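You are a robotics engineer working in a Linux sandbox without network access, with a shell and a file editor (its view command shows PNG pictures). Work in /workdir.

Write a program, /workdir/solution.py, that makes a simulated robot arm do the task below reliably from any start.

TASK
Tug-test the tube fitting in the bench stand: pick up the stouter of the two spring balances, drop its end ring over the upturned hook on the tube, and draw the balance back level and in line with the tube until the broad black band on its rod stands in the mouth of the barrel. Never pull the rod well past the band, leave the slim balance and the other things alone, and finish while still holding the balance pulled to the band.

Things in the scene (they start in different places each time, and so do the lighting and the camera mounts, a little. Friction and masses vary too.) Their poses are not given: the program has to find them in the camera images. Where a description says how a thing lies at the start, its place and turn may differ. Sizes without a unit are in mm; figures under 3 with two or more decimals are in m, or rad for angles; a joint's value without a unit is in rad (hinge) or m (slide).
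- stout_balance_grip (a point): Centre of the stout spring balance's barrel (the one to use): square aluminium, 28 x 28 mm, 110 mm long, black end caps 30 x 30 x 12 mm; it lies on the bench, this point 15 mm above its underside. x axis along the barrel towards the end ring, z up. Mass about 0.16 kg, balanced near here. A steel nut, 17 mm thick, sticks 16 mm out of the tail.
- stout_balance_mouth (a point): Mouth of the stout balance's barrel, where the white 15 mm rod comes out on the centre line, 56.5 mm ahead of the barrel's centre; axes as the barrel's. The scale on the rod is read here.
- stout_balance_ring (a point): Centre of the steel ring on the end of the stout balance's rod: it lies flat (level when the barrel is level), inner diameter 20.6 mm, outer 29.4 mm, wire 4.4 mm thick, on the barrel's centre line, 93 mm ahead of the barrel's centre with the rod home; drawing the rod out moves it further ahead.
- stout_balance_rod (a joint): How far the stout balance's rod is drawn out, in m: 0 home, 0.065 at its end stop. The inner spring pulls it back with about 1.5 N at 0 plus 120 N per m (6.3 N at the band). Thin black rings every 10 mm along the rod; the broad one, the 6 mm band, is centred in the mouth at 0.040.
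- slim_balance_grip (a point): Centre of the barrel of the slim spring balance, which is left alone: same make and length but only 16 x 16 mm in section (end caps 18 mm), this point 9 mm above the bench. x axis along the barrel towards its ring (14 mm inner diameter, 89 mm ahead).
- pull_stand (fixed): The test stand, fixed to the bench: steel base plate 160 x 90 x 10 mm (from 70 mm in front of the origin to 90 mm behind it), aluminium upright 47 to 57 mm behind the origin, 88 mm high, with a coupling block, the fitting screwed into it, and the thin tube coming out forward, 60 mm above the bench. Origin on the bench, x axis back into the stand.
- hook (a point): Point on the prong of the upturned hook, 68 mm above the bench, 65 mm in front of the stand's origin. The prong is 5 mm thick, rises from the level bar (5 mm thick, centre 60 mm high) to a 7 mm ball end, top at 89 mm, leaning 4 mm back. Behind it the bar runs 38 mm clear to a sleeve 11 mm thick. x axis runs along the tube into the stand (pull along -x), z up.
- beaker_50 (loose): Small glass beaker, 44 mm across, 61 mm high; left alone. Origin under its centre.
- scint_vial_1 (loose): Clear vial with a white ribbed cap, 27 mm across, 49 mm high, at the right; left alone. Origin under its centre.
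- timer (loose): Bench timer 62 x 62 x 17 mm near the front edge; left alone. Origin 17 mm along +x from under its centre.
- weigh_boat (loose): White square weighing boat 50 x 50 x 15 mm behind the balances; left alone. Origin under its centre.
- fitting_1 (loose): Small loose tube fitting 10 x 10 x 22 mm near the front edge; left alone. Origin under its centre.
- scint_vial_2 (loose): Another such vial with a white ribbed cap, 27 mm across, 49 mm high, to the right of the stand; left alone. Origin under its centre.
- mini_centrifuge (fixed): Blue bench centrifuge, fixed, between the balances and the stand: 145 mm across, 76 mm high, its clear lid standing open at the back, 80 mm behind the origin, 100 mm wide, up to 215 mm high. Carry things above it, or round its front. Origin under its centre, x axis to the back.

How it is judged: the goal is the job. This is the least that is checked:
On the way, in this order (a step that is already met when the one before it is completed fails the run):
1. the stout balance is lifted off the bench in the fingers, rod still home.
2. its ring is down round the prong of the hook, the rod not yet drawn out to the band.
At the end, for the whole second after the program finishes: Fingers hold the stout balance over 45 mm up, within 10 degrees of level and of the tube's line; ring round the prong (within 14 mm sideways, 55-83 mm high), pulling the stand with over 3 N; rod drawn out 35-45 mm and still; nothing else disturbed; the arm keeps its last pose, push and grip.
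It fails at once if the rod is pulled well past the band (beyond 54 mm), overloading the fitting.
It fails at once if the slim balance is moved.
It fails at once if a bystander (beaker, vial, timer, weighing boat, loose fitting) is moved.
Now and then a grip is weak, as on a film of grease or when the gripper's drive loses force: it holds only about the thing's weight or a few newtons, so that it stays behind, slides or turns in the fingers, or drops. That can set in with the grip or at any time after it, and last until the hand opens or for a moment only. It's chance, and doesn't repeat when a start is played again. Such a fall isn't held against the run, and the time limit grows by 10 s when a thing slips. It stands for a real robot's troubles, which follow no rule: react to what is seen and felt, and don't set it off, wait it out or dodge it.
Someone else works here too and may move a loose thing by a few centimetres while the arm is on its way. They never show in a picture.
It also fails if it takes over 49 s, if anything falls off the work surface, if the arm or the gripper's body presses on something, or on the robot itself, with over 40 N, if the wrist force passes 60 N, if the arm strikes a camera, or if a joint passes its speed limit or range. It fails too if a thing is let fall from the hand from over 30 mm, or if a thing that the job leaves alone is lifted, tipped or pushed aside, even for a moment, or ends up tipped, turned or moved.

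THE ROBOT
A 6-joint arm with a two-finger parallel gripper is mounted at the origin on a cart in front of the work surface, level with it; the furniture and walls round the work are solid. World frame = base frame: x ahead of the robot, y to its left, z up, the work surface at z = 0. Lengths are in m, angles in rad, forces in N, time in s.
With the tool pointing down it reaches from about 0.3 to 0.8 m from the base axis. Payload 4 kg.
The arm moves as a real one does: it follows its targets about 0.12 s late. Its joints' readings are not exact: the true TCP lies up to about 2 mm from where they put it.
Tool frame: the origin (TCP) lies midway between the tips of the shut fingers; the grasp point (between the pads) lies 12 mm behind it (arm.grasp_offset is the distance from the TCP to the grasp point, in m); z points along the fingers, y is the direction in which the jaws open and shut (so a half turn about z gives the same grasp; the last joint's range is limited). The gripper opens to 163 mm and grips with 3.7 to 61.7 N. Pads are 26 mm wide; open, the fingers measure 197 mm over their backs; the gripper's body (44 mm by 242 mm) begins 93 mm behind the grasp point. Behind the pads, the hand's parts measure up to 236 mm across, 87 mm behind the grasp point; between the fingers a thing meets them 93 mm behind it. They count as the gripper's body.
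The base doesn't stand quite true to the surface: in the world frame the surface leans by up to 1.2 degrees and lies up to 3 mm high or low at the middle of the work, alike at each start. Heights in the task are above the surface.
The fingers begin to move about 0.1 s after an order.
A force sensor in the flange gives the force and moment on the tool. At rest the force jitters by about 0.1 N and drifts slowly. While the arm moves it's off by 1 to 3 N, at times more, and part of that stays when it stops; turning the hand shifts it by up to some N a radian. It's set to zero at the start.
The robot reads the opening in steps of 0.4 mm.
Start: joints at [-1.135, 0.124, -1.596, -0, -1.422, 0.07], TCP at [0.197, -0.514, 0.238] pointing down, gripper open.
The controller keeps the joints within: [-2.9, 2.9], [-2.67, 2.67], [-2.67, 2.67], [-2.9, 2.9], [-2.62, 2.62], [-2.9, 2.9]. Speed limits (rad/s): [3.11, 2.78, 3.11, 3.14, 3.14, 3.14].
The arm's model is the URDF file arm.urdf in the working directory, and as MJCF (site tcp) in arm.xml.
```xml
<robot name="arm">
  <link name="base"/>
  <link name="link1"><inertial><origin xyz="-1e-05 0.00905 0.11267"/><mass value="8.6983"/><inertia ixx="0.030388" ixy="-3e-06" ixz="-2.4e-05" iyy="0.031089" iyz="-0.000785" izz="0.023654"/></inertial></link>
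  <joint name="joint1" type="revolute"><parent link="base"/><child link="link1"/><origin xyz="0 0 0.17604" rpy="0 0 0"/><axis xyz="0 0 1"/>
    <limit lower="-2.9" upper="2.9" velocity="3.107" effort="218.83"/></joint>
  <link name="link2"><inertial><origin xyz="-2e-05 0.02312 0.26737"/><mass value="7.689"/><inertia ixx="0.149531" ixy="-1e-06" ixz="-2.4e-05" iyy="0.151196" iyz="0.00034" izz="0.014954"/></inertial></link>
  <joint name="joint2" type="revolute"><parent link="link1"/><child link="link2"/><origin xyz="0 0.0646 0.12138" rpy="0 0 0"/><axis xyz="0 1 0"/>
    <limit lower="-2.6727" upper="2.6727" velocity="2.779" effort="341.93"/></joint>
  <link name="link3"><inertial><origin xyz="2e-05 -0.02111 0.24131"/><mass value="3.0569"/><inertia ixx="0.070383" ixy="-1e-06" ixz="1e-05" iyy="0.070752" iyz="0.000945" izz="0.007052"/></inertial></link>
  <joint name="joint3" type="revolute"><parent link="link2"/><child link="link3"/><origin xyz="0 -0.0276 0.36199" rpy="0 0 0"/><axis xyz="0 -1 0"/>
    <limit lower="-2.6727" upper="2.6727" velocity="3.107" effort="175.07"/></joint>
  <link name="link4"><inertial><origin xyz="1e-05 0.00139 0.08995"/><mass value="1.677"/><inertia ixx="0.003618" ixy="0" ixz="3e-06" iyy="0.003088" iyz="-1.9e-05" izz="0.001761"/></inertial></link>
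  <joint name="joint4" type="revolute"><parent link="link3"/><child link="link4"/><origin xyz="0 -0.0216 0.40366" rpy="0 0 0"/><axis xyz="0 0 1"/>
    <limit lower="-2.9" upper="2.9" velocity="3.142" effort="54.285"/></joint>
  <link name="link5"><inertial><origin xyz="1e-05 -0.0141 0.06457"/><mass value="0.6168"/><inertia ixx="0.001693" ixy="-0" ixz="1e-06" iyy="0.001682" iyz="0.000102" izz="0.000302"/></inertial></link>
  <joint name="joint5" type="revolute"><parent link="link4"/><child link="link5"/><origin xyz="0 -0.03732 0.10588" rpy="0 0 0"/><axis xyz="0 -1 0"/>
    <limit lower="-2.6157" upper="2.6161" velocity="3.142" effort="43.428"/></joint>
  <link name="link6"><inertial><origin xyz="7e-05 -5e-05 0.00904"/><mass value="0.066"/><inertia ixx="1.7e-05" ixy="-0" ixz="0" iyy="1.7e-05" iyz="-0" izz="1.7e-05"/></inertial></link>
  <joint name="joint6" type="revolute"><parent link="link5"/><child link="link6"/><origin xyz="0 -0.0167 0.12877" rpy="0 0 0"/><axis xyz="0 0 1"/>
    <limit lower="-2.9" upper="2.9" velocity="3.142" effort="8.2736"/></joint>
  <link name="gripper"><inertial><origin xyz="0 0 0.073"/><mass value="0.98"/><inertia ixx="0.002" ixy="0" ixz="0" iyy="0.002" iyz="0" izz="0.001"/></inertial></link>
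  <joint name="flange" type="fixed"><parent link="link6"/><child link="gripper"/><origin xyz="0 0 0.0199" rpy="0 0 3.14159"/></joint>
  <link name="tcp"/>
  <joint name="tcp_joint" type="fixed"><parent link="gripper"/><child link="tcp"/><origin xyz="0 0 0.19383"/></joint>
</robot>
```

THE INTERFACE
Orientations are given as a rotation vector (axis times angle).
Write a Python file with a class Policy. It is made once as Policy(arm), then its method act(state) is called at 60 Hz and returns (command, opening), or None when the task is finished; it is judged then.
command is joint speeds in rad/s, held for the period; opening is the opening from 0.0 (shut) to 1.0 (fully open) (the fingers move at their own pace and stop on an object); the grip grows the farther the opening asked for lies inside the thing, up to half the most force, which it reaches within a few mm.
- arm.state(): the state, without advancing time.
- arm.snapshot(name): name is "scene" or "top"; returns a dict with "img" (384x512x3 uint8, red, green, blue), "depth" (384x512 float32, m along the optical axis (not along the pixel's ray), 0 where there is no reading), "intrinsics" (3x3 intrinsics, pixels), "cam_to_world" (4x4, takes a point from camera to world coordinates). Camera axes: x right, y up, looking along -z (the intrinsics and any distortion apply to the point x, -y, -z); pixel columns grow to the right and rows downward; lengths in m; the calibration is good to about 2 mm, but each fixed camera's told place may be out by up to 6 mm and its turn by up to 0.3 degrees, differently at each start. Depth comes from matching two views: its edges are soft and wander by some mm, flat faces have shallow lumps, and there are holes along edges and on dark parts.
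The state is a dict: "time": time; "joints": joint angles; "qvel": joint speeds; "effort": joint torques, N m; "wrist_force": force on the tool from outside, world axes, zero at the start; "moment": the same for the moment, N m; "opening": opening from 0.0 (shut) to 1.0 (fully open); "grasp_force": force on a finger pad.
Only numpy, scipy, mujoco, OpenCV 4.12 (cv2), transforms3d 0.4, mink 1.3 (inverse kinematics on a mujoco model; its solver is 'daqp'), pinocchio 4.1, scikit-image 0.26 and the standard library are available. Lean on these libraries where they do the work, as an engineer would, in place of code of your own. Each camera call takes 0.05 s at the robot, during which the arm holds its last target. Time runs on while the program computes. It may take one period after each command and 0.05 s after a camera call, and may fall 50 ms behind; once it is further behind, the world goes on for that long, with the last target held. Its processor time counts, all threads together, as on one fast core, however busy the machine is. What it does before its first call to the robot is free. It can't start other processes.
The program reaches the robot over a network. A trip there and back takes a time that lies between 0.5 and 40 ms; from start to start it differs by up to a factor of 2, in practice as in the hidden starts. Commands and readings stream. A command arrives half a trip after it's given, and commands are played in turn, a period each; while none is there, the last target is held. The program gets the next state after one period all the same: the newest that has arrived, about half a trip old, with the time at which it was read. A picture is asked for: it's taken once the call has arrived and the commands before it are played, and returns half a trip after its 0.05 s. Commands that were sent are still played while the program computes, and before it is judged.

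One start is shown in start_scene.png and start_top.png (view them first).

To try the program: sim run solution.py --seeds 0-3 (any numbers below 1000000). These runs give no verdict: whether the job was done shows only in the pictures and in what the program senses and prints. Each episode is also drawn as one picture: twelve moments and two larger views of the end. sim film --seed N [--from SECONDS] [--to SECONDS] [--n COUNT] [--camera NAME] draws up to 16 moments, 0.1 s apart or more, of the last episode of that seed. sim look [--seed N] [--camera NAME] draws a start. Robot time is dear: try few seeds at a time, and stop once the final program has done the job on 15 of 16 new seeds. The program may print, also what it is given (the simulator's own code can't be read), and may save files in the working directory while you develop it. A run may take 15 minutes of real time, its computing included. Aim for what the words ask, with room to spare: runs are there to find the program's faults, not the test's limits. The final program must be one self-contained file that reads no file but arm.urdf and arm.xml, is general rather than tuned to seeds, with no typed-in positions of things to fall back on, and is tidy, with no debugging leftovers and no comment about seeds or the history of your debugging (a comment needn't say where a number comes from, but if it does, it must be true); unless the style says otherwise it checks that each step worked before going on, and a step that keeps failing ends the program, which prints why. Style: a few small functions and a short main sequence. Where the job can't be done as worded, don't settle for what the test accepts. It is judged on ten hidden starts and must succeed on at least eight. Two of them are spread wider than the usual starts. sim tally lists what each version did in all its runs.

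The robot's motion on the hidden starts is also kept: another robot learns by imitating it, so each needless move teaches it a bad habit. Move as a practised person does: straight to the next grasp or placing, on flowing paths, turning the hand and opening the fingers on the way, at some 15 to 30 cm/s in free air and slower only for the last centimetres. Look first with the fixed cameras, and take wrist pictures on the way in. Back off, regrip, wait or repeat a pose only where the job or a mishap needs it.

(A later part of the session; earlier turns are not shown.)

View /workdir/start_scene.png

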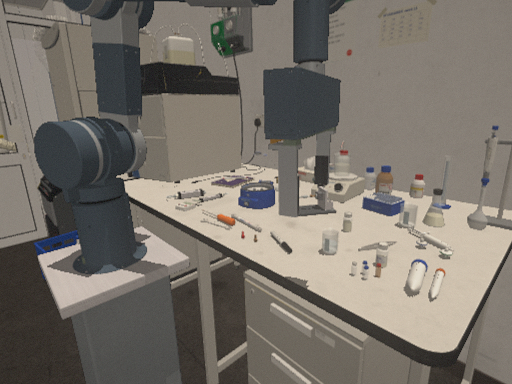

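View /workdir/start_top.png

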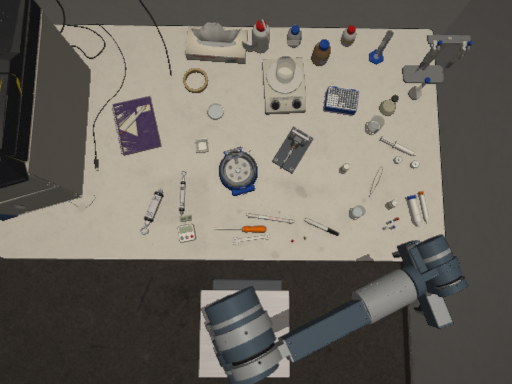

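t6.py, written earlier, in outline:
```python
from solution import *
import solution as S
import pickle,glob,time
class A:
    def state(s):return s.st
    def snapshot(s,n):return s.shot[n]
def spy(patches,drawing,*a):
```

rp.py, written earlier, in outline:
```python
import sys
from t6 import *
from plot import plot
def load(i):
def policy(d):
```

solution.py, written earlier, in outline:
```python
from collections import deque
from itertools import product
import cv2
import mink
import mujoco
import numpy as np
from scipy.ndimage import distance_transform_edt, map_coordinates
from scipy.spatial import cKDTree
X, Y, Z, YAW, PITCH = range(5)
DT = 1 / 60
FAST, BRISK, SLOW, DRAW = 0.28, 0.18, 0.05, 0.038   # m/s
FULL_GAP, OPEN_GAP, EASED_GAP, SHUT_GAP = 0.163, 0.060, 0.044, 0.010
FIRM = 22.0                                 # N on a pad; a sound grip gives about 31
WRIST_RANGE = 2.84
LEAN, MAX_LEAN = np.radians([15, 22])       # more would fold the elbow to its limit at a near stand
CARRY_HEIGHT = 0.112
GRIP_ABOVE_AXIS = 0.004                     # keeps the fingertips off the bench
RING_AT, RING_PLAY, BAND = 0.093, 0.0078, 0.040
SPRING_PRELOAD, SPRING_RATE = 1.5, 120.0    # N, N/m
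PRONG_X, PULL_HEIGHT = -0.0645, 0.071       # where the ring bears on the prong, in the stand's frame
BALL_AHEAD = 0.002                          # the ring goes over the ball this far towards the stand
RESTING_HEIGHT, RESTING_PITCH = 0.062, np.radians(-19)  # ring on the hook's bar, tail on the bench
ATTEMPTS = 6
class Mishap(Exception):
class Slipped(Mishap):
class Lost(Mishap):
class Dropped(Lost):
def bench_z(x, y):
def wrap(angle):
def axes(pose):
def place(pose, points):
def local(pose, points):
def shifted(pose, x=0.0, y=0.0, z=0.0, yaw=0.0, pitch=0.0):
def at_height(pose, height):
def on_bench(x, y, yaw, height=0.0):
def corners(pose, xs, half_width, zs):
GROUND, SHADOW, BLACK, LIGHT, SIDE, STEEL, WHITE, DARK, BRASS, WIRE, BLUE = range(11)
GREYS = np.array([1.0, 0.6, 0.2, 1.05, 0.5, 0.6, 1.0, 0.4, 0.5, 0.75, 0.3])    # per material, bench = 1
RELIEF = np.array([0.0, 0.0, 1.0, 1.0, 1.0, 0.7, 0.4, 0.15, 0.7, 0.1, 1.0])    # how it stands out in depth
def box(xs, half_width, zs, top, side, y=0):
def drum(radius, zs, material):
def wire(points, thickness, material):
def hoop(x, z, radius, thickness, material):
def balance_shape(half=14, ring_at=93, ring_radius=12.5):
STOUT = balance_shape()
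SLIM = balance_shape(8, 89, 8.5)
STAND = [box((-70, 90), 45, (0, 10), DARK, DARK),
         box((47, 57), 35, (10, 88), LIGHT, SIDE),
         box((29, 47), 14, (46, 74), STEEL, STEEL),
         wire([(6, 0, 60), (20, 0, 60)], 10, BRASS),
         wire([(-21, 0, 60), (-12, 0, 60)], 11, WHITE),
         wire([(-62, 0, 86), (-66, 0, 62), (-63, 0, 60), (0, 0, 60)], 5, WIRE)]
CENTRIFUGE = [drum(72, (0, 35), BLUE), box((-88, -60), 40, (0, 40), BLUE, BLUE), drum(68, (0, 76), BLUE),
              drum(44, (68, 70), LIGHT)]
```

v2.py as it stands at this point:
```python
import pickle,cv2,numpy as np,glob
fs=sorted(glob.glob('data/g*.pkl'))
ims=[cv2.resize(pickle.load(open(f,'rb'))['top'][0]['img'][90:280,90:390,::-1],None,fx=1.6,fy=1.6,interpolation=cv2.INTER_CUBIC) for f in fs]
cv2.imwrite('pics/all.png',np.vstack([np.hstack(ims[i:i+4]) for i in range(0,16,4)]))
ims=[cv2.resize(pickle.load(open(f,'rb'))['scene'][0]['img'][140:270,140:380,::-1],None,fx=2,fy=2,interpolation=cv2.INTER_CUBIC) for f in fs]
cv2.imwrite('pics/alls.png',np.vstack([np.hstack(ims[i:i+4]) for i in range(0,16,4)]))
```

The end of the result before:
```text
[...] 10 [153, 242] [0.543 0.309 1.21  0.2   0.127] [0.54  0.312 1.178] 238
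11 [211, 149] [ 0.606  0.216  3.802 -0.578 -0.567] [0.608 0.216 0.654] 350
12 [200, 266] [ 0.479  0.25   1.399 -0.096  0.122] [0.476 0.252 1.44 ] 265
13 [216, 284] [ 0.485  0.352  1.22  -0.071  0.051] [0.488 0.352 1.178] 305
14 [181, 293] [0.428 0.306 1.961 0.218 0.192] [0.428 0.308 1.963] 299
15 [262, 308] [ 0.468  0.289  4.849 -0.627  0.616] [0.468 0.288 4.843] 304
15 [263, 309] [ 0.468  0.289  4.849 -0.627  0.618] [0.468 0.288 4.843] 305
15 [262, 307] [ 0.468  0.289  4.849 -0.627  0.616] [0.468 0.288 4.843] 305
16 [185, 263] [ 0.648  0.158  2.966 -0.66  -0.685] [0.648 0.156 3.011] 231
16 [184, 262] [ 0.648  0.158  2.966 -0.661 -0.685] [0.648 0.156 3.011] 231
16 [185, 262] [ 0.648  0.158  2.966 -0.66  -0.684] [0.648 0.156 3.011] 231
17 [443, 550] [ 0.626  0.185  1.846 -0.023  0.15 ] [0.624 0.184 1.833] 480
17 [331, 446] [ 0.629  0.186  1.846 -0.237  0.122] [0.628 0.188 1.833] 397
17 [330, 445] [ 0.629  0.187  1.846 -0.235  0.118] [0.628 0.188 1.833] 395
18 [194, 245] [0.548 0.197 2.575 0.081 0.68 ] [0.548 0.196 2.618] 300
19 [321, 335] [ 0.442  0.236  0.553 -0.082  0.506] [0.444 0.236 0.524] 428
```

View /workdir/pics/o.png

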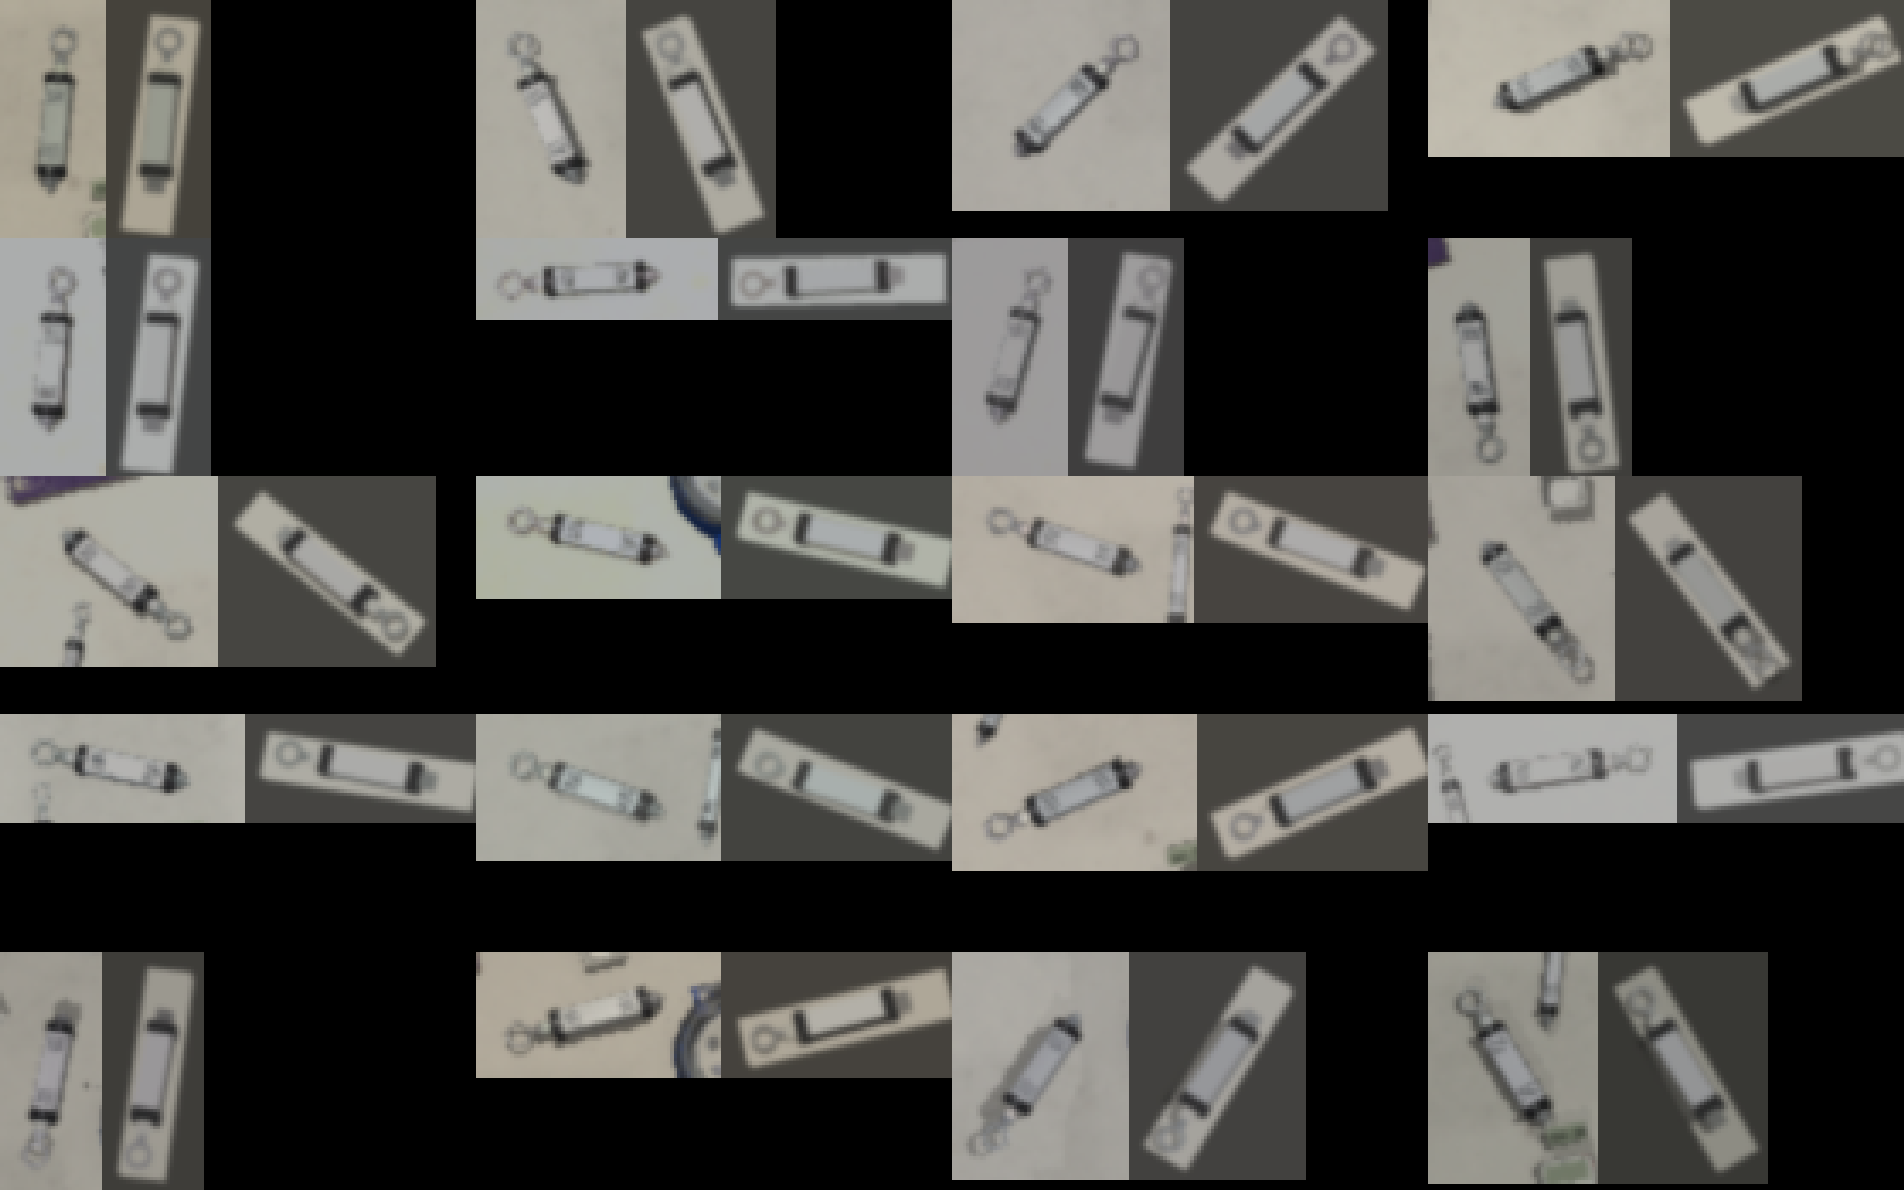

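```bash
cd /workdir && cat > t14.py <<'E'
from t6 import *
def lying(shape,height): return lambda p:(shape,on_bench(*p[:3],height),p[3:])
def fl(patch,shape,height,x,y,yaw):
    p=(x,y,yaw)
    for suns,rounds in ((( -0.5,0,0.5),1),((-0.75,-0.45,-0.15,0.15,0.45,0.75),2)):
        p,c=_fit([patch],lying(shape,height),[(*p[:3],*s) for s in product(suns,repeat=2)],(0.002,0.002,0.04,0.1,0.1),rounds)
    return p,c
from solution import fit as _f
import t6
_fit=t6._fit
def left(top,drawing,xs,hw):
    pose=drawing[1];patch=Patch(top,corners(pose,(-0.11,0.11),0.02,(-.015,0.015)))
    patch.valid=patch.cover(([box(xs,hw,(-15,15),DARK,DARK)],pose))[:,DARK]
    return patch.compare(drawing)[3]/patch.bare_cost()
for k,f in enumerate(sorted(glob.glob('data/g*.pkl'))):
  for j in (0,1) if k in(2,15,17,19) else (0,):
    v=View(pickle.load(open(f,'rb'))['top'][j]);out=[]
    for n,(x,y,yaw) in zip(range(3),search(v,STOUT_VIEWS,0.022,(.28,.8),(-.02,.56))):
        t0=time.time()
        rough=on_bench(x,y,yaw);patch=Patch(v,corners(rough,(-0.11,0.11),0.02,(0,0.03)))
        patch.valid=patch.cover(([box((-115,115),24,(0,30),DARK,DARK)],rough))[:,DARK]
        R=[fl(patch,STOUT,.015,x,y,yaw+t) for t in (0,np.pi)];D=[lying(STOUT,.015)(r[0]) for r in R]
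        ring=[left(v,d,(74,112),18) for d in D];b=int(np.argmin(ring))
        s=fl(patch,SLIM,.009,x,y,R[b][0][2]);ds=lying(SLIM,.009)(s[0])
        out.append(f'({x:.2f},{y:.2f}) ring {ring[b]:.2f} {ring[1-b]:.2f} tot {R[b][1]:.0f} {R[1-b][1]:.0f} {s[1]:.0f} bar {left(v,D[b],(-60,60),24):.2f} {left(v,ds,(-60,60),24):.2f}'+(f' sun {R[b][0][3:]} {time.time()-t0:.2f}' if n==0 else ''))
    print(k,' | '.join(out))
E
python t14.py
```

```text
0 (0.44,0.25) ring 0.37 2.62 tot 155 260 293 bar 0.27 0.47 sun [0.782 0.682] 0.19 | (0.61,0.04) ring 1.21 1.79 tot 613 638 743 bar 0.57 0.76 | (0.49,0.18) ring 0.84 1.15 tot 320 330 143 bar 0.77 0.27
1 (0.43,0.40) ring 0.27 1.52 tot 187 305 277 bar 0.24 0.34 sun [ 0.107 -0.158] 0.24 | (0.61,0.03) ring 1.35 1.36 tot 636 630 742 bar 0.62 0.83 | (0.52,0.26) ring 1.03 6.22 tot 366 375 131 bar 0.93 0.27
2 (0.42,0.38) ring 0.28 2.11 tot 256 344 321 bar 0.37 0.44 sun [ 0.098 -0.064] 0.31 | (0.46,0.21) ring 0.93 1.19 tot 358 364 189 bar 0.92 0.46 | (0.61,0.03) ring 1.34 1.48 tot 648 618 754 bar 0.58 0.76
2 (0.42,0.38) ring 0.27 2.17 tot 254 344 320 bar 0.37 0.43 sun [ 0.094 -0.062] 0.26 | (0.46,0.21) ring 0.92 1.22 tot 359 364 191 bar 0.92 0.46 | (0.61,0.03) ring 1.26 1.39 tot 667 639 770 bar 0.64 0.84
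3 (0.51,0.41) ring 0.28 3.92 tot 248 398 358 bar 0.25 0.32 sun [ 0.055 -0.609] 0.28 | (0.62,0.04) ring 1.43 1.91 tot 663 664 777 bar 0.59 0.76 | (0.56,0.20) ring 0.91 5.48 tot 400 414 159 bar 0.64 0.23
4 (0.49,0.28) ring 0.22 2.65 tot 163 271 270 bar 0.24 0.37 sun [0.101 0.032] 0.21 | (0.54,0.20) ring 0.88 5.26 tot 294 314 101 bar 0.90 0.31 | (0.60,0.04) ring 1.29 1.53 tot 699 640 841 bar 0.60 0.78
5 (0.44,0.14) ring 0.36 3.25 tot 182 243 286 bar 0.36 0.52 sun [0.148 0.165] 0.19 | (0.51,0.33) ring 0.95 3.64 tot 324 334 106 bar 0.92 0.28 | (0.61,0.03) ring 1.30 3.62 tot 648 631 788 bar 0.56 0.74
6 (0.52,0.31) ring 0.28 2.74 tot 109 176 190 bar 0.22 0.37 sun [0.156 0.047] 0.20 | (0.66,0.22) ring 1.12 8.58 tot 232 235 84 bar 0.87 0.31 | (0.61,0.03) ring 1.28 1.75 tot 510 505 642 bar 0.59 0.78
7 (0.57,0.29) ring 0.25 1.21 tot 204 293 322 bar 0.34 0.45 sun [-0.38   0.132] 0.17 | (0.61,0.04) ring 1.18 1.74 tot 675 639 806 bar 0.65 0.84 | (0.49,0.19) ring 0.85 0.85 tot 442 424 281 bar 0.85 0.36
8 (0.57,0.35) ring 0.20 1.23 tot 187 330 331 bar 0.27 0.49 sun [-0.2    0.041] 0.24 | (0.62,0.04) ring 1.34 1.60 tot 692 656 837 bar 0.61 0.81 | (0.44,0.39) ring 1.03 6.77 tot 389 403 126 bar 0.94 0.25
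9 (0.51,0.18) ring 0.24 1.99 tot 187 270 284 bar 0.35 0.50 sun [ 0.173 -0.061] 0.19 | (0.61,0.03) ring 1.36 2.13 tot 683 655 831 bar 0.58 0.79 | (0.47,0.37) ring 0.87 7.86 tot 402 423 128 bar 0.96 0.28
10 (0.54,0.31) ring 0.24 1.34 tot 155 239 233 bar 0.32 0.47 sun [0.187 0.091] 0.27 | (0.51,0.20) ring 1.04 1.12 tot 296 284 178 bar 1.06 0.49 | (0.56,0.04) ring 1.53 1.81 tot 640 610 691 bar 0.49 0.55
11 (0.61,0.22) ring 0.28 2.70 tot 153 206 288 bar 0.30 0.54 sun [-0.522 -0.513] 0.28 | (0.60,0.03) ring 1.40 1.42 tot 624 640 747 bar 0.59 0.79 | (0.54,0.03) ring 1.30 1.42 tot 760 717 781 bar 0.50 0.55
12 (0.48,0.25) ring 0.34 2.63 tot 200 266 262 bar 0.39 0.47 sun [-0.095  0.118] 0.21 | (0.36,0.33) ring 1.12 1.14 tot 522 513 369 bar 0.92 0.40 | (0.61,0.03) ring 1.16 3.56 tot 708 678 835 bar 0.62 0.81
13 (0.49,0.35) ring 0.26 1.17 tot 216 284 305 bar 0.43 0.62 sun [-0.08   0.052] 0.25 | (0.49,0.23) ring 0.82 1.05 tot 405 415 242 bar 1.02 0.44 | (0.62,0.04) ring 1.36 1.51 tot 613 589 718 bar 0.63 0.83
14 (0.43,0.31) ring 0.18 2.88 tot 192 300 296 bar 0.33 0.47 sun [0.288 0.17 ] 0.25 | (0.54,0.38) ring 0.95 9.42 tot 335 342 137 bar 0.82 0.30 | (0.61,0.04) ring 1.34 1.38 tot 679 721 812 bar 0.62 0.80
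15 (0.47,0.29) ring 0.32 1.07 tot 256 304 307 bar 0.35 0.44 sun [0.078 0.148] 0.19 | (0.40,0.38) ring 1.02 14.33 tot 313 323 110 bar 1.00 0.35 | (0.61,0.04) ring 1.32 2.03 tot 652 616 777 bar 0.65 0.84
15 (0.47,0.29) ring 0.32 1.06 tot 256 305 307 bar 0.34 0.45 sun [0.078 0.148] 0.18 | (0.40,0.38) ring 1.03 14.46 tot 313 323 112 bar 1.00 0.35 | (0.61,0.04) ring 1.47 2.23 tot 623 605 759 bar 0.60 0.77
16 (0.65,0.16) ring 0.37 0.67 tot 135 221 223 bar 0.25 0.42 sun [ 0.856 -0.134] 0.20 | (0.62,0.03) ring 1.18 1.32 tot 721 661 885 bar 0.55 0.70 | (0.55,0.02) ring 1.15 1.39 tot 718 836 779 bar 0.49 0.49
17 (0.62,0.18) ring 0.38 1.06 tot 445 545 478 bar 0.32 0.29 sun [-0.012  0.153] 0.24 | (0.48,0.39) ring 0.82 3.43 tot 323 341 128 bar 0.94 0.36 | (0.61,0.03) ring 1.10 3.76 tot 733 731 843 bar 0.64 0.84
17 (0.63,0.19) ring 0.34 1.09 tot 335 449 394 bar 0.24 0.29 sun [-0.192  0.1  ] 0.24 | (0.48,0.39) ring 0.84 2.06 tot 328 348 124 bar 0.96 0.34 | (0.61,0.03) ring 1.11 3.99 tot 740 756 850 bar 0.59 0.76
18 (0.55,0.20) ring 0.36 4.11 tot 147 222 271 bar 0.24 0.40 sun [-0.241  0.868] 0.30 | (0.61,0.03) ring 1.22 1.68 tot 659 648 749 bar 0.59 0.75 | (0.55,0.03) ring 1.27 2.16 tot 691 637 701 bar 0.52 0.56
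19 (0.44,0.24) ring 0.33 0.81 tot 318 333 429 bar 0.22 0.43 sun [-0.081  0.476] 0.24 | (0.56,0.19) ring 0.79 1.23 tot 294 328 125 bar 0.71 0.25 | (0.48,0.16) ring 1.28 1.31 tot 273 247 239 bar 1.58 1.26
19 (0.44,0.24) ring 0.33 0.82 tot 317 334 432 bar 0.22 0.43 sun [-0.079  0.476] 0.27 | (0.56,0.19) ring 0.79 1.23 tot 295 328 126 bar 0.71 0.25 | (0.60,0.03) ring 1.12 1.31 tot 652 598 755 bar 0.71 0.87
```

```bash
cd /workdir && cat > t15.py <<'E'
from t6 import *
o=[]
for k,f in enumerate(sorted(glob.glob('data/g*.pkl'))):
    v=View(pickle.load(open(f,'rb'))['top'][0])
    x,y,yaw=next(search(v,STOUT_VIEWS,0.022,(.28,.8),(-.02,.56)))
    xs=np.arange(x-.14,x+.14,CELL)[:70];ys=np.arange(y-.14,y+.14,CELL)[:70]
    g,r=v.plan(xs,ys,.01)
    bh=cv2.morphologyEx(g,cv2.MORPH_BLACKHAT,np.ones((4,4)))
    bh=cv2.morphologyEx(g,cv2.MORPH_BLACKHAT,cv2.getStructuringElement(cv2.MORPH_ELLIPSE,(5,5)))
    cl=(bh>0.05)|(g<0.5)|(r>.4)
    p=local(on_bench(x,y,yaw),np.dstack(np.meshgrid(xs,ys,[0],indexing='ij')))
    vac=(abs(p[...,0]-.018)<.105)&(abs(p[...,1])<.028)
    o.append(np.hstack([a[::-1,::-1] for a in (g*180,cl*(255.-170*vac)+30*vac)]))
cv2.imwrite('pics/o.png',cv2.resize(np.clip(np.vstack([np.hstack(o[i:i+4]) for i in range(0,20,4)]),0,255).astype('u1'),None,fx=3.4,fy=3.4,interpolation=cv2.INTER_NEAREST))
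E
python t15.py
```

View /workdir/pics/o.png

```bash
cd /workdir && cat inj.py; cat t11.py; ls -lt data/r*.pkl | awk '{print $8,$9}' | head -60 | tr '\n' ' '
```

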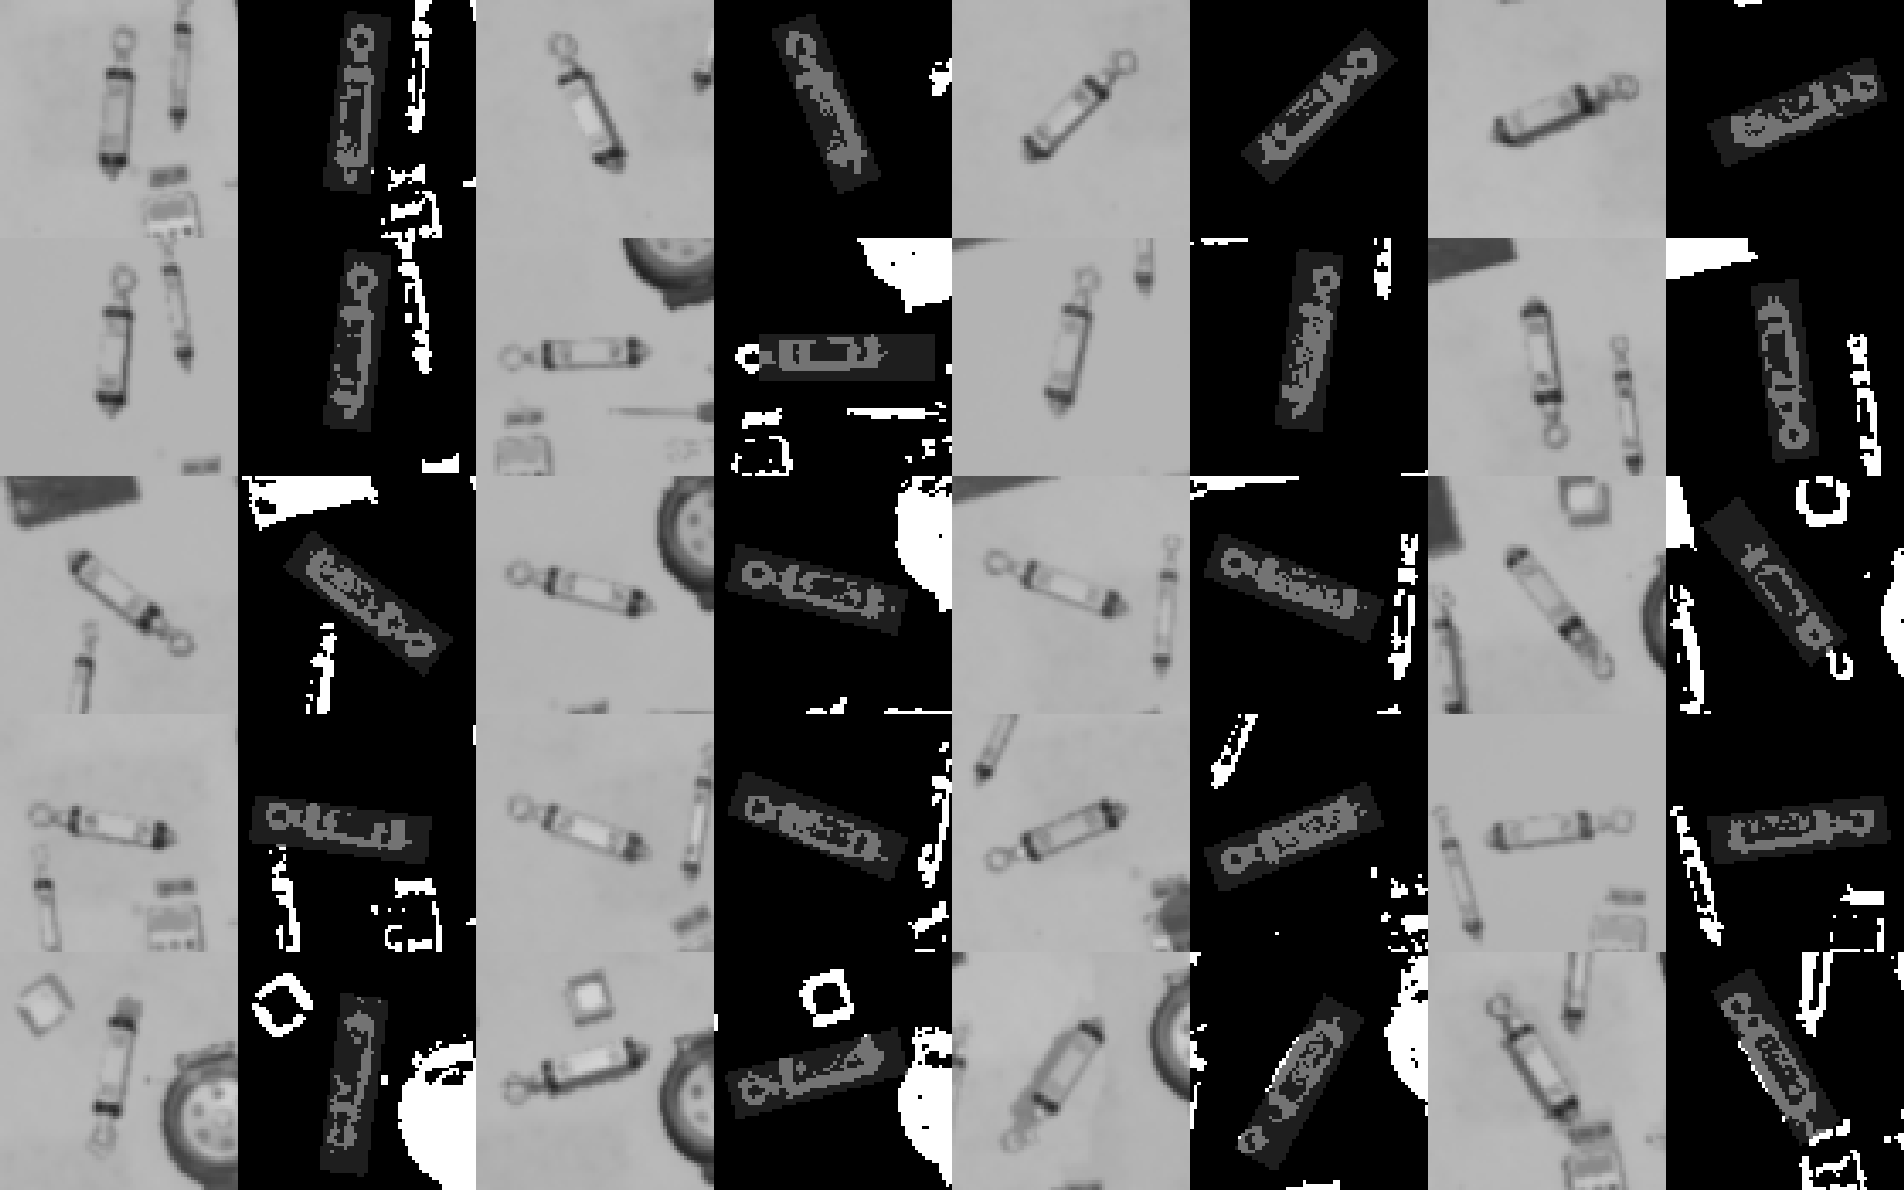

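```text

_Q=Policy
class Policy(_Q):
    fired=None;over=False;phase=''
    def pull(s):
        s.phase='pull';s.t0=s.now();yield from super().pull();s.phase=''
    def hang(s):
        s.phase='hang';s.t0=s.now();yield from super().hang();s.phase=''
    def plan_grasp(s):
        g=super().plan_grasp()
        if MODE=='land' and s.fired is None: s.fired=1;s.over=True;s.sighting=None;g=shifted(g,y=-.03)
        return g
    def act(s,st):
        r=super().act(st)
        if r is None or s.over or MODE=='land': return r
        ph,dt,gap=dict(slack=('pull',.0,.0273),carry=('hang',1.7,.036),hookdrop=('pull',1.1,.036),behind=('hang',0,.034),tilt=('hang',.4,.0273))[MODE]
        if s.fired is None and s.phase==ph and s.now()-s.t0>=dt: s.fired=s.now();print('  inject',MODE,s.fired)
        if s.fired is not None:
            if s.hand.gap>.03 or (gap>.03 and s.now()-s.fired>(.5 if MODE=='behind' else .3)): s.over=True
            else:
                if gap<.03:
                    s.gp=getattr(s,'gp',gap)+np.clip(st['grasp_force']-(1.9 if MODE=='slack' else 14),-3,14)*1.3e-6;gap=s.gp
                return r[0],gap/FULL_GAP
        return r
from rp import *
rows=[]
for i,truth in ((1804758,(.570,.251)),(2105695,(.543,.31)),(1815072,0),(1833921,0),(1840851,0)):
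    d=load(i);a,P=policy(d);sh=d['shots'];k=[k for k in range(2,len(sh)-1) if sh[k][0]=='scene' and sh[k+1][0]=='top' and sh[k+1][2]['time']-sh[k][2]['time']<.2][0]
    if i==2105695:
        P.second_look(View(sh[3][1]),View(sh[4][1]));k=5
    P.hand.states.append(sh[k][2]);a.shot={'top':sh[k+1][1]};b=P.balance
    try:P.follow(View(sh[k][1]))
    except Lost:print('lost')
    print(i,b[[0,1,3]],spy.last[2],truth);rows.append(np.hstack(show()))
cv2.imwrite('pics/o.png',cv2.resize(np.clip(np.vstack(rows),0,255).astype('u1')[...,::-1],None,fx=4,fy=4,interpolation=cv2.INTER_NEAREST))
08:08 data/r2862943.pkl 08:08 data/r2862952.pkl 08:01 data/r2440892.pkl 07:59 data/r2352383.pkl 07:58 data/r2264741.pkl 07:57 data/r2199530.pkl 07:56 data/r2167289.pkl 07:55 data/r2105695.pkl 07:54 data/r2060728.pkl 07:54 data/r2020905.pkl 07:51 data/r1840851.pkl 07:51 data/r1838354.pkl 07:50 data/r1833921.pkl 07:50 data/r1804839.pkl 07:50 data/r1815072.pkl 07:50 data/r1804758.pkl 07:50 data/r1804711.pkl 07:46 data/r1537383.pkl 07:45 data/r1488948.pkl 07:44 data/r1441085.pkl 07:43 data/r1399755.pkl 07:43 data/r1350579.pkl 07:42 data/r1303341.pkl 07:41 data/r1275353.pkl 07:37 data/r1037069.pkl 07:37 data/r1021076.pkl 07:37 data/r1023009.pkl 07:37 data/r1018440.pkl 07:37 data/r993779.pkl 07:37 data/r993771.pkl 07:36 data/r993803.pkl 07:36 data/r993743.pkl 07:36 data/r940052.pkl 07:36 data/r939895.pkl 07:35 data/r939923.pkl 07:32 data/r727961.pkl 07:32 data/r727997.pkl 07:32 data/r727998.pkl 07:32 data/r727895.pkl
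```

```bash
cd /workdir && cat > t16.py <<'E'
from rp import *
import re,os
rows=[]
for f in sorted(glob.glob('data/r*.pkl'),key=os.path.getmtime)[-39:]:
    i=int(re.findall(r'\d+',f)[0]);d=load(i);sh=d['shots']
    try:a,P=policy(d)
    except Exception as e:print(i,e);continue
    F=np.array([l[0]['wrist_force'] for l in d['log']]);t=np.array([l[0]['time'] for l in d['log']]);n=np.linalg.norm(F,axis=1)
    msg=f'{i} bench {np.median(View(sh[0][1]).img[150:200,150:200]):.0f} peak {n.max():.0f}@{t[n.argmax()]:.1f}'
    if len(sh)>3 and sh[2][0]=='scene' and has_moved(*P.sighting,View(sh[2][1])) and sh[3][2]['time']-sh[2][2]['time']<.2:
        P.hand.states.append(sh[2][2]);a.shot={'top':sh[3][1]};b=P.balance;sc=View(sh[2][1])
        try:P.follow(sc)
        except Lost:msg+=' LOST'
        region=corners(b,(-0.1,0.14),0.05,(-0.015,0.015));c=P.patch('scene',sc,region,.2);c2=P.patch('top',View(sh[3][1]),region,.2)
        msg+=f' follow {(P.balance-b)[[0,1,3]]} scene {c.compare((STOUT,P.balance))[3]:.0f}/{c.bare_cost():.0f} top {c2.compare((STOUT,P.balance))[3]:.0f}/{c2.bare_cost():.0f}'
        import io,contextlib
        with contextlib.redirect_stdout(io.StringIO()):rows.append(np.hstack(show()))
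    P.backdrops=d['back'];P.shift=d['shift']
    for m in d['meas']:
        a.shot={n:s for n,s,_ in sh[m['k']:m['k']+2]};P.hand.pose=lambda:m['hand'];P.hooked=m['hooked'];r=P.measure(m['e'])
        pa,dr,(p,c)=spy.last;msg+=f" | {c:.0f}/{sum(q.bare_cost() for q in pa):.0f}"+('!' if r is None else '')
    print(msg)
while len(rows)%2:rows.append(rows[0]*0)
n=len(rows)//2
cv2.imwrite('pics/o.png',cv2.resize(np.clip(np.hstack([np.vstack(rows[:n]),np.vstack(rows[n:])]),0,255).astype('u1')[...,::-1],None,fx=2.8,fy=2.8,interpolation=cv2.INTER_NEAREST))
E
python t16.py
```

View /workdir/pics/o.png

```text
Traceback (most recent call last):
  File "/workdir/t16.py", line 18, in <module>
    P.backdrops=d['back'];P.shift=d['shift']
                                  ~^^^^^^^^^
KeyError: 'shift'
```

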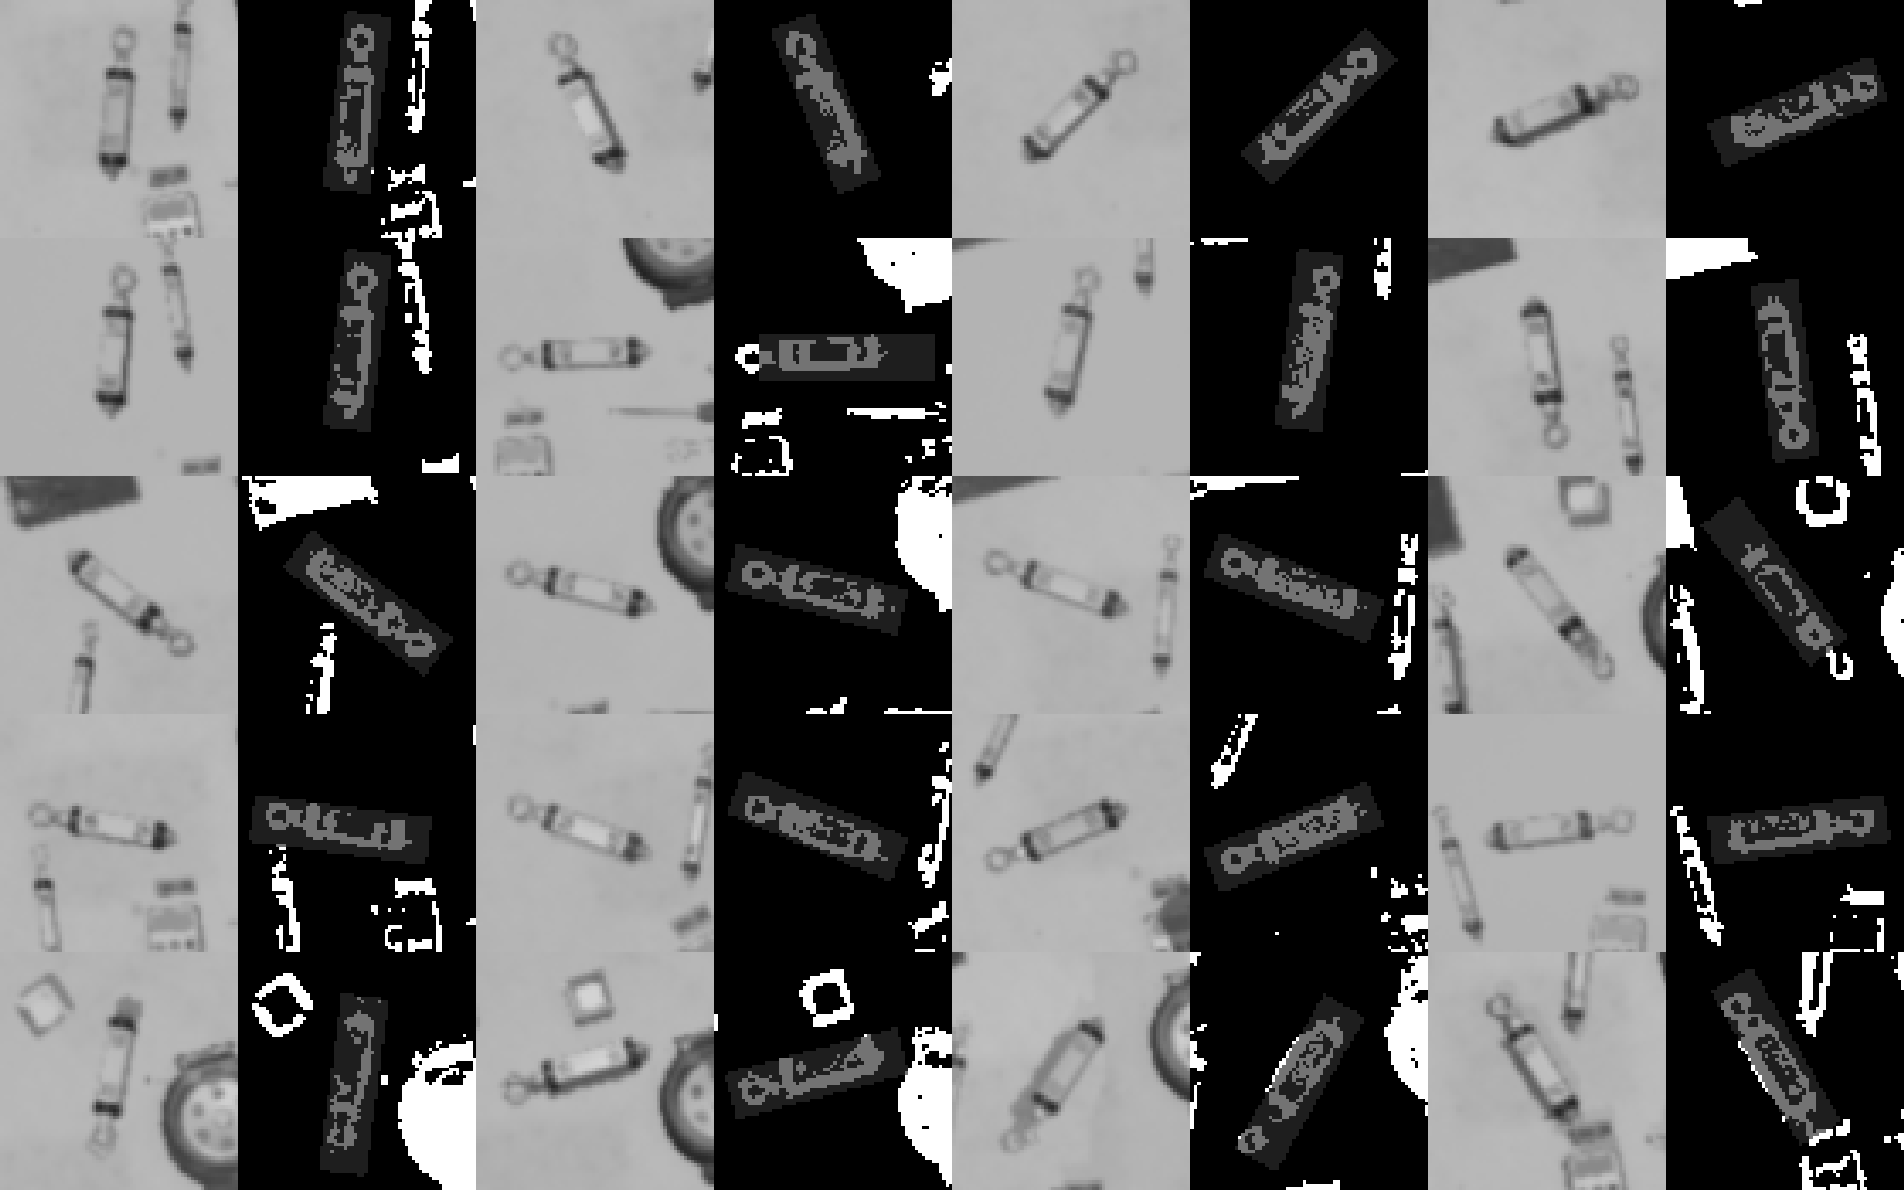

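```bash
cd /workdir && sed -i "s/    P.backdrops=d\['back'\];P.shift=d\['shift'\]/    if 'shift' not in d:print(msg);continue\n    P.backdrops=d['back'];P.shift=d['shift']/" t16.py && python t16.py
```

View /workdir/pics/o.png

```text
727895 bench 171 peak 10@3.0
727998 bench 166 peak 7@16.3
The centrifuge is in the fingers' way: pulling 4.5 deg off the tube's line.
727997 bench 172 peak 26@13.4
727961 bench 175 peak 8@16.5
The centrifuge is in the fingers' way: pulling 4.5 deg off the tube's line.
939923 bench 172 peak 10@11.2
939895 bench 166 peak 8@12.6 follow [-0.013  0.02   0.032] scene 774/1250 top 1525/1592
940052 bench 175 peak 7@12.5 follow [ 0.018 -0.01  -0.004] scene 371/637 top 2455/2801
993743 bench 156 peak 7@6.6
993803 bench 152 peak 8@2.9
993771 bench 175 peak 15@5.8
993779 bench 171 peak 9@18.9 follow [-0.022 -0.011 -0.005] scene 191/358 top 808/976
1018440 bench 171 peak 9@11.6
1023009 bench 170 peak 8@11.0
1021076 bench 155 peak 9@6.9
1037069 bench 167 peak 14@10.6
1275353 bench 171 peak 11@3.2
1303341 bench 156 peak 44@4.7
1350579 bench 156 peak 7@16.5
1399755 bench 171 peak 9@14.5
1441085 bench 171 peak 28@11.8
1488948 bench 170 peak 7@17.1
1537383 bench 171 peak 13@17.9
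1804711 bench 145 peak 11@5.3
1804758 bench 174 peak 15@6.0 follow [0.018 0.033 0.025] scene 226/315 top 232/259
1815072 bench 163 peak 10@6.0 follow [0.03  0.02  0.012] scene 379/766 top 669/672
1804839 bench 161 peak 8@15.2
1833921 bench 160 peak 8@13.1 follow [-0.003 -0.019 -0.   ] scene 92/182 top 80/153
1838354 bench 175 peak 11@3.5
1840851 bench 160 peak 8@8.2 follow [ 0.012 -0.009 -0.056] scene 213/392 top 135/167
2020905 bench 163 peak 11@7.4 | 831/1181 | 592/1024
2060728 bench 171 peak 8@22.0 | 271/586 | 266/717 | 568/873 | 674/1110
2105695 bench 154 peak 7@20.0 | 627/886 | 674/1053
2167289 bench 151 peak 8@10.6 | 230/546 | 299/737
2199530 bench 168 peak 24@11.7 | 256/596 | 225/567 | 581/1077
2264741 bench 151 peak 8@21.9 | 221/523 | 292/733 | 293/744 | 221/635 | 280/745 | 277/687 | 293/741
2352383 bench 155 peak 38@13.8 | 259/642 | 375/902 | 550/996 | 466/1065
The centrifuge is in the fingers' way: pulling 4.5 deg off the tube's line.
2440892 bench 172 peak 11@18.4 | 214/479 | 358/713 | 403/728 | 425/856
2862952 bench 147 peak 6@11.3 follow [ 0.018  0.006 -0.004] scene 215/475 top 131/214 | 206/643 | 440/1127
2862943 bench 163 peak 7@17.1 LOST follow [ 0.021  0.009 -0.054] scene 99/144 top 72/75 | 266/459 | 323/658
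```

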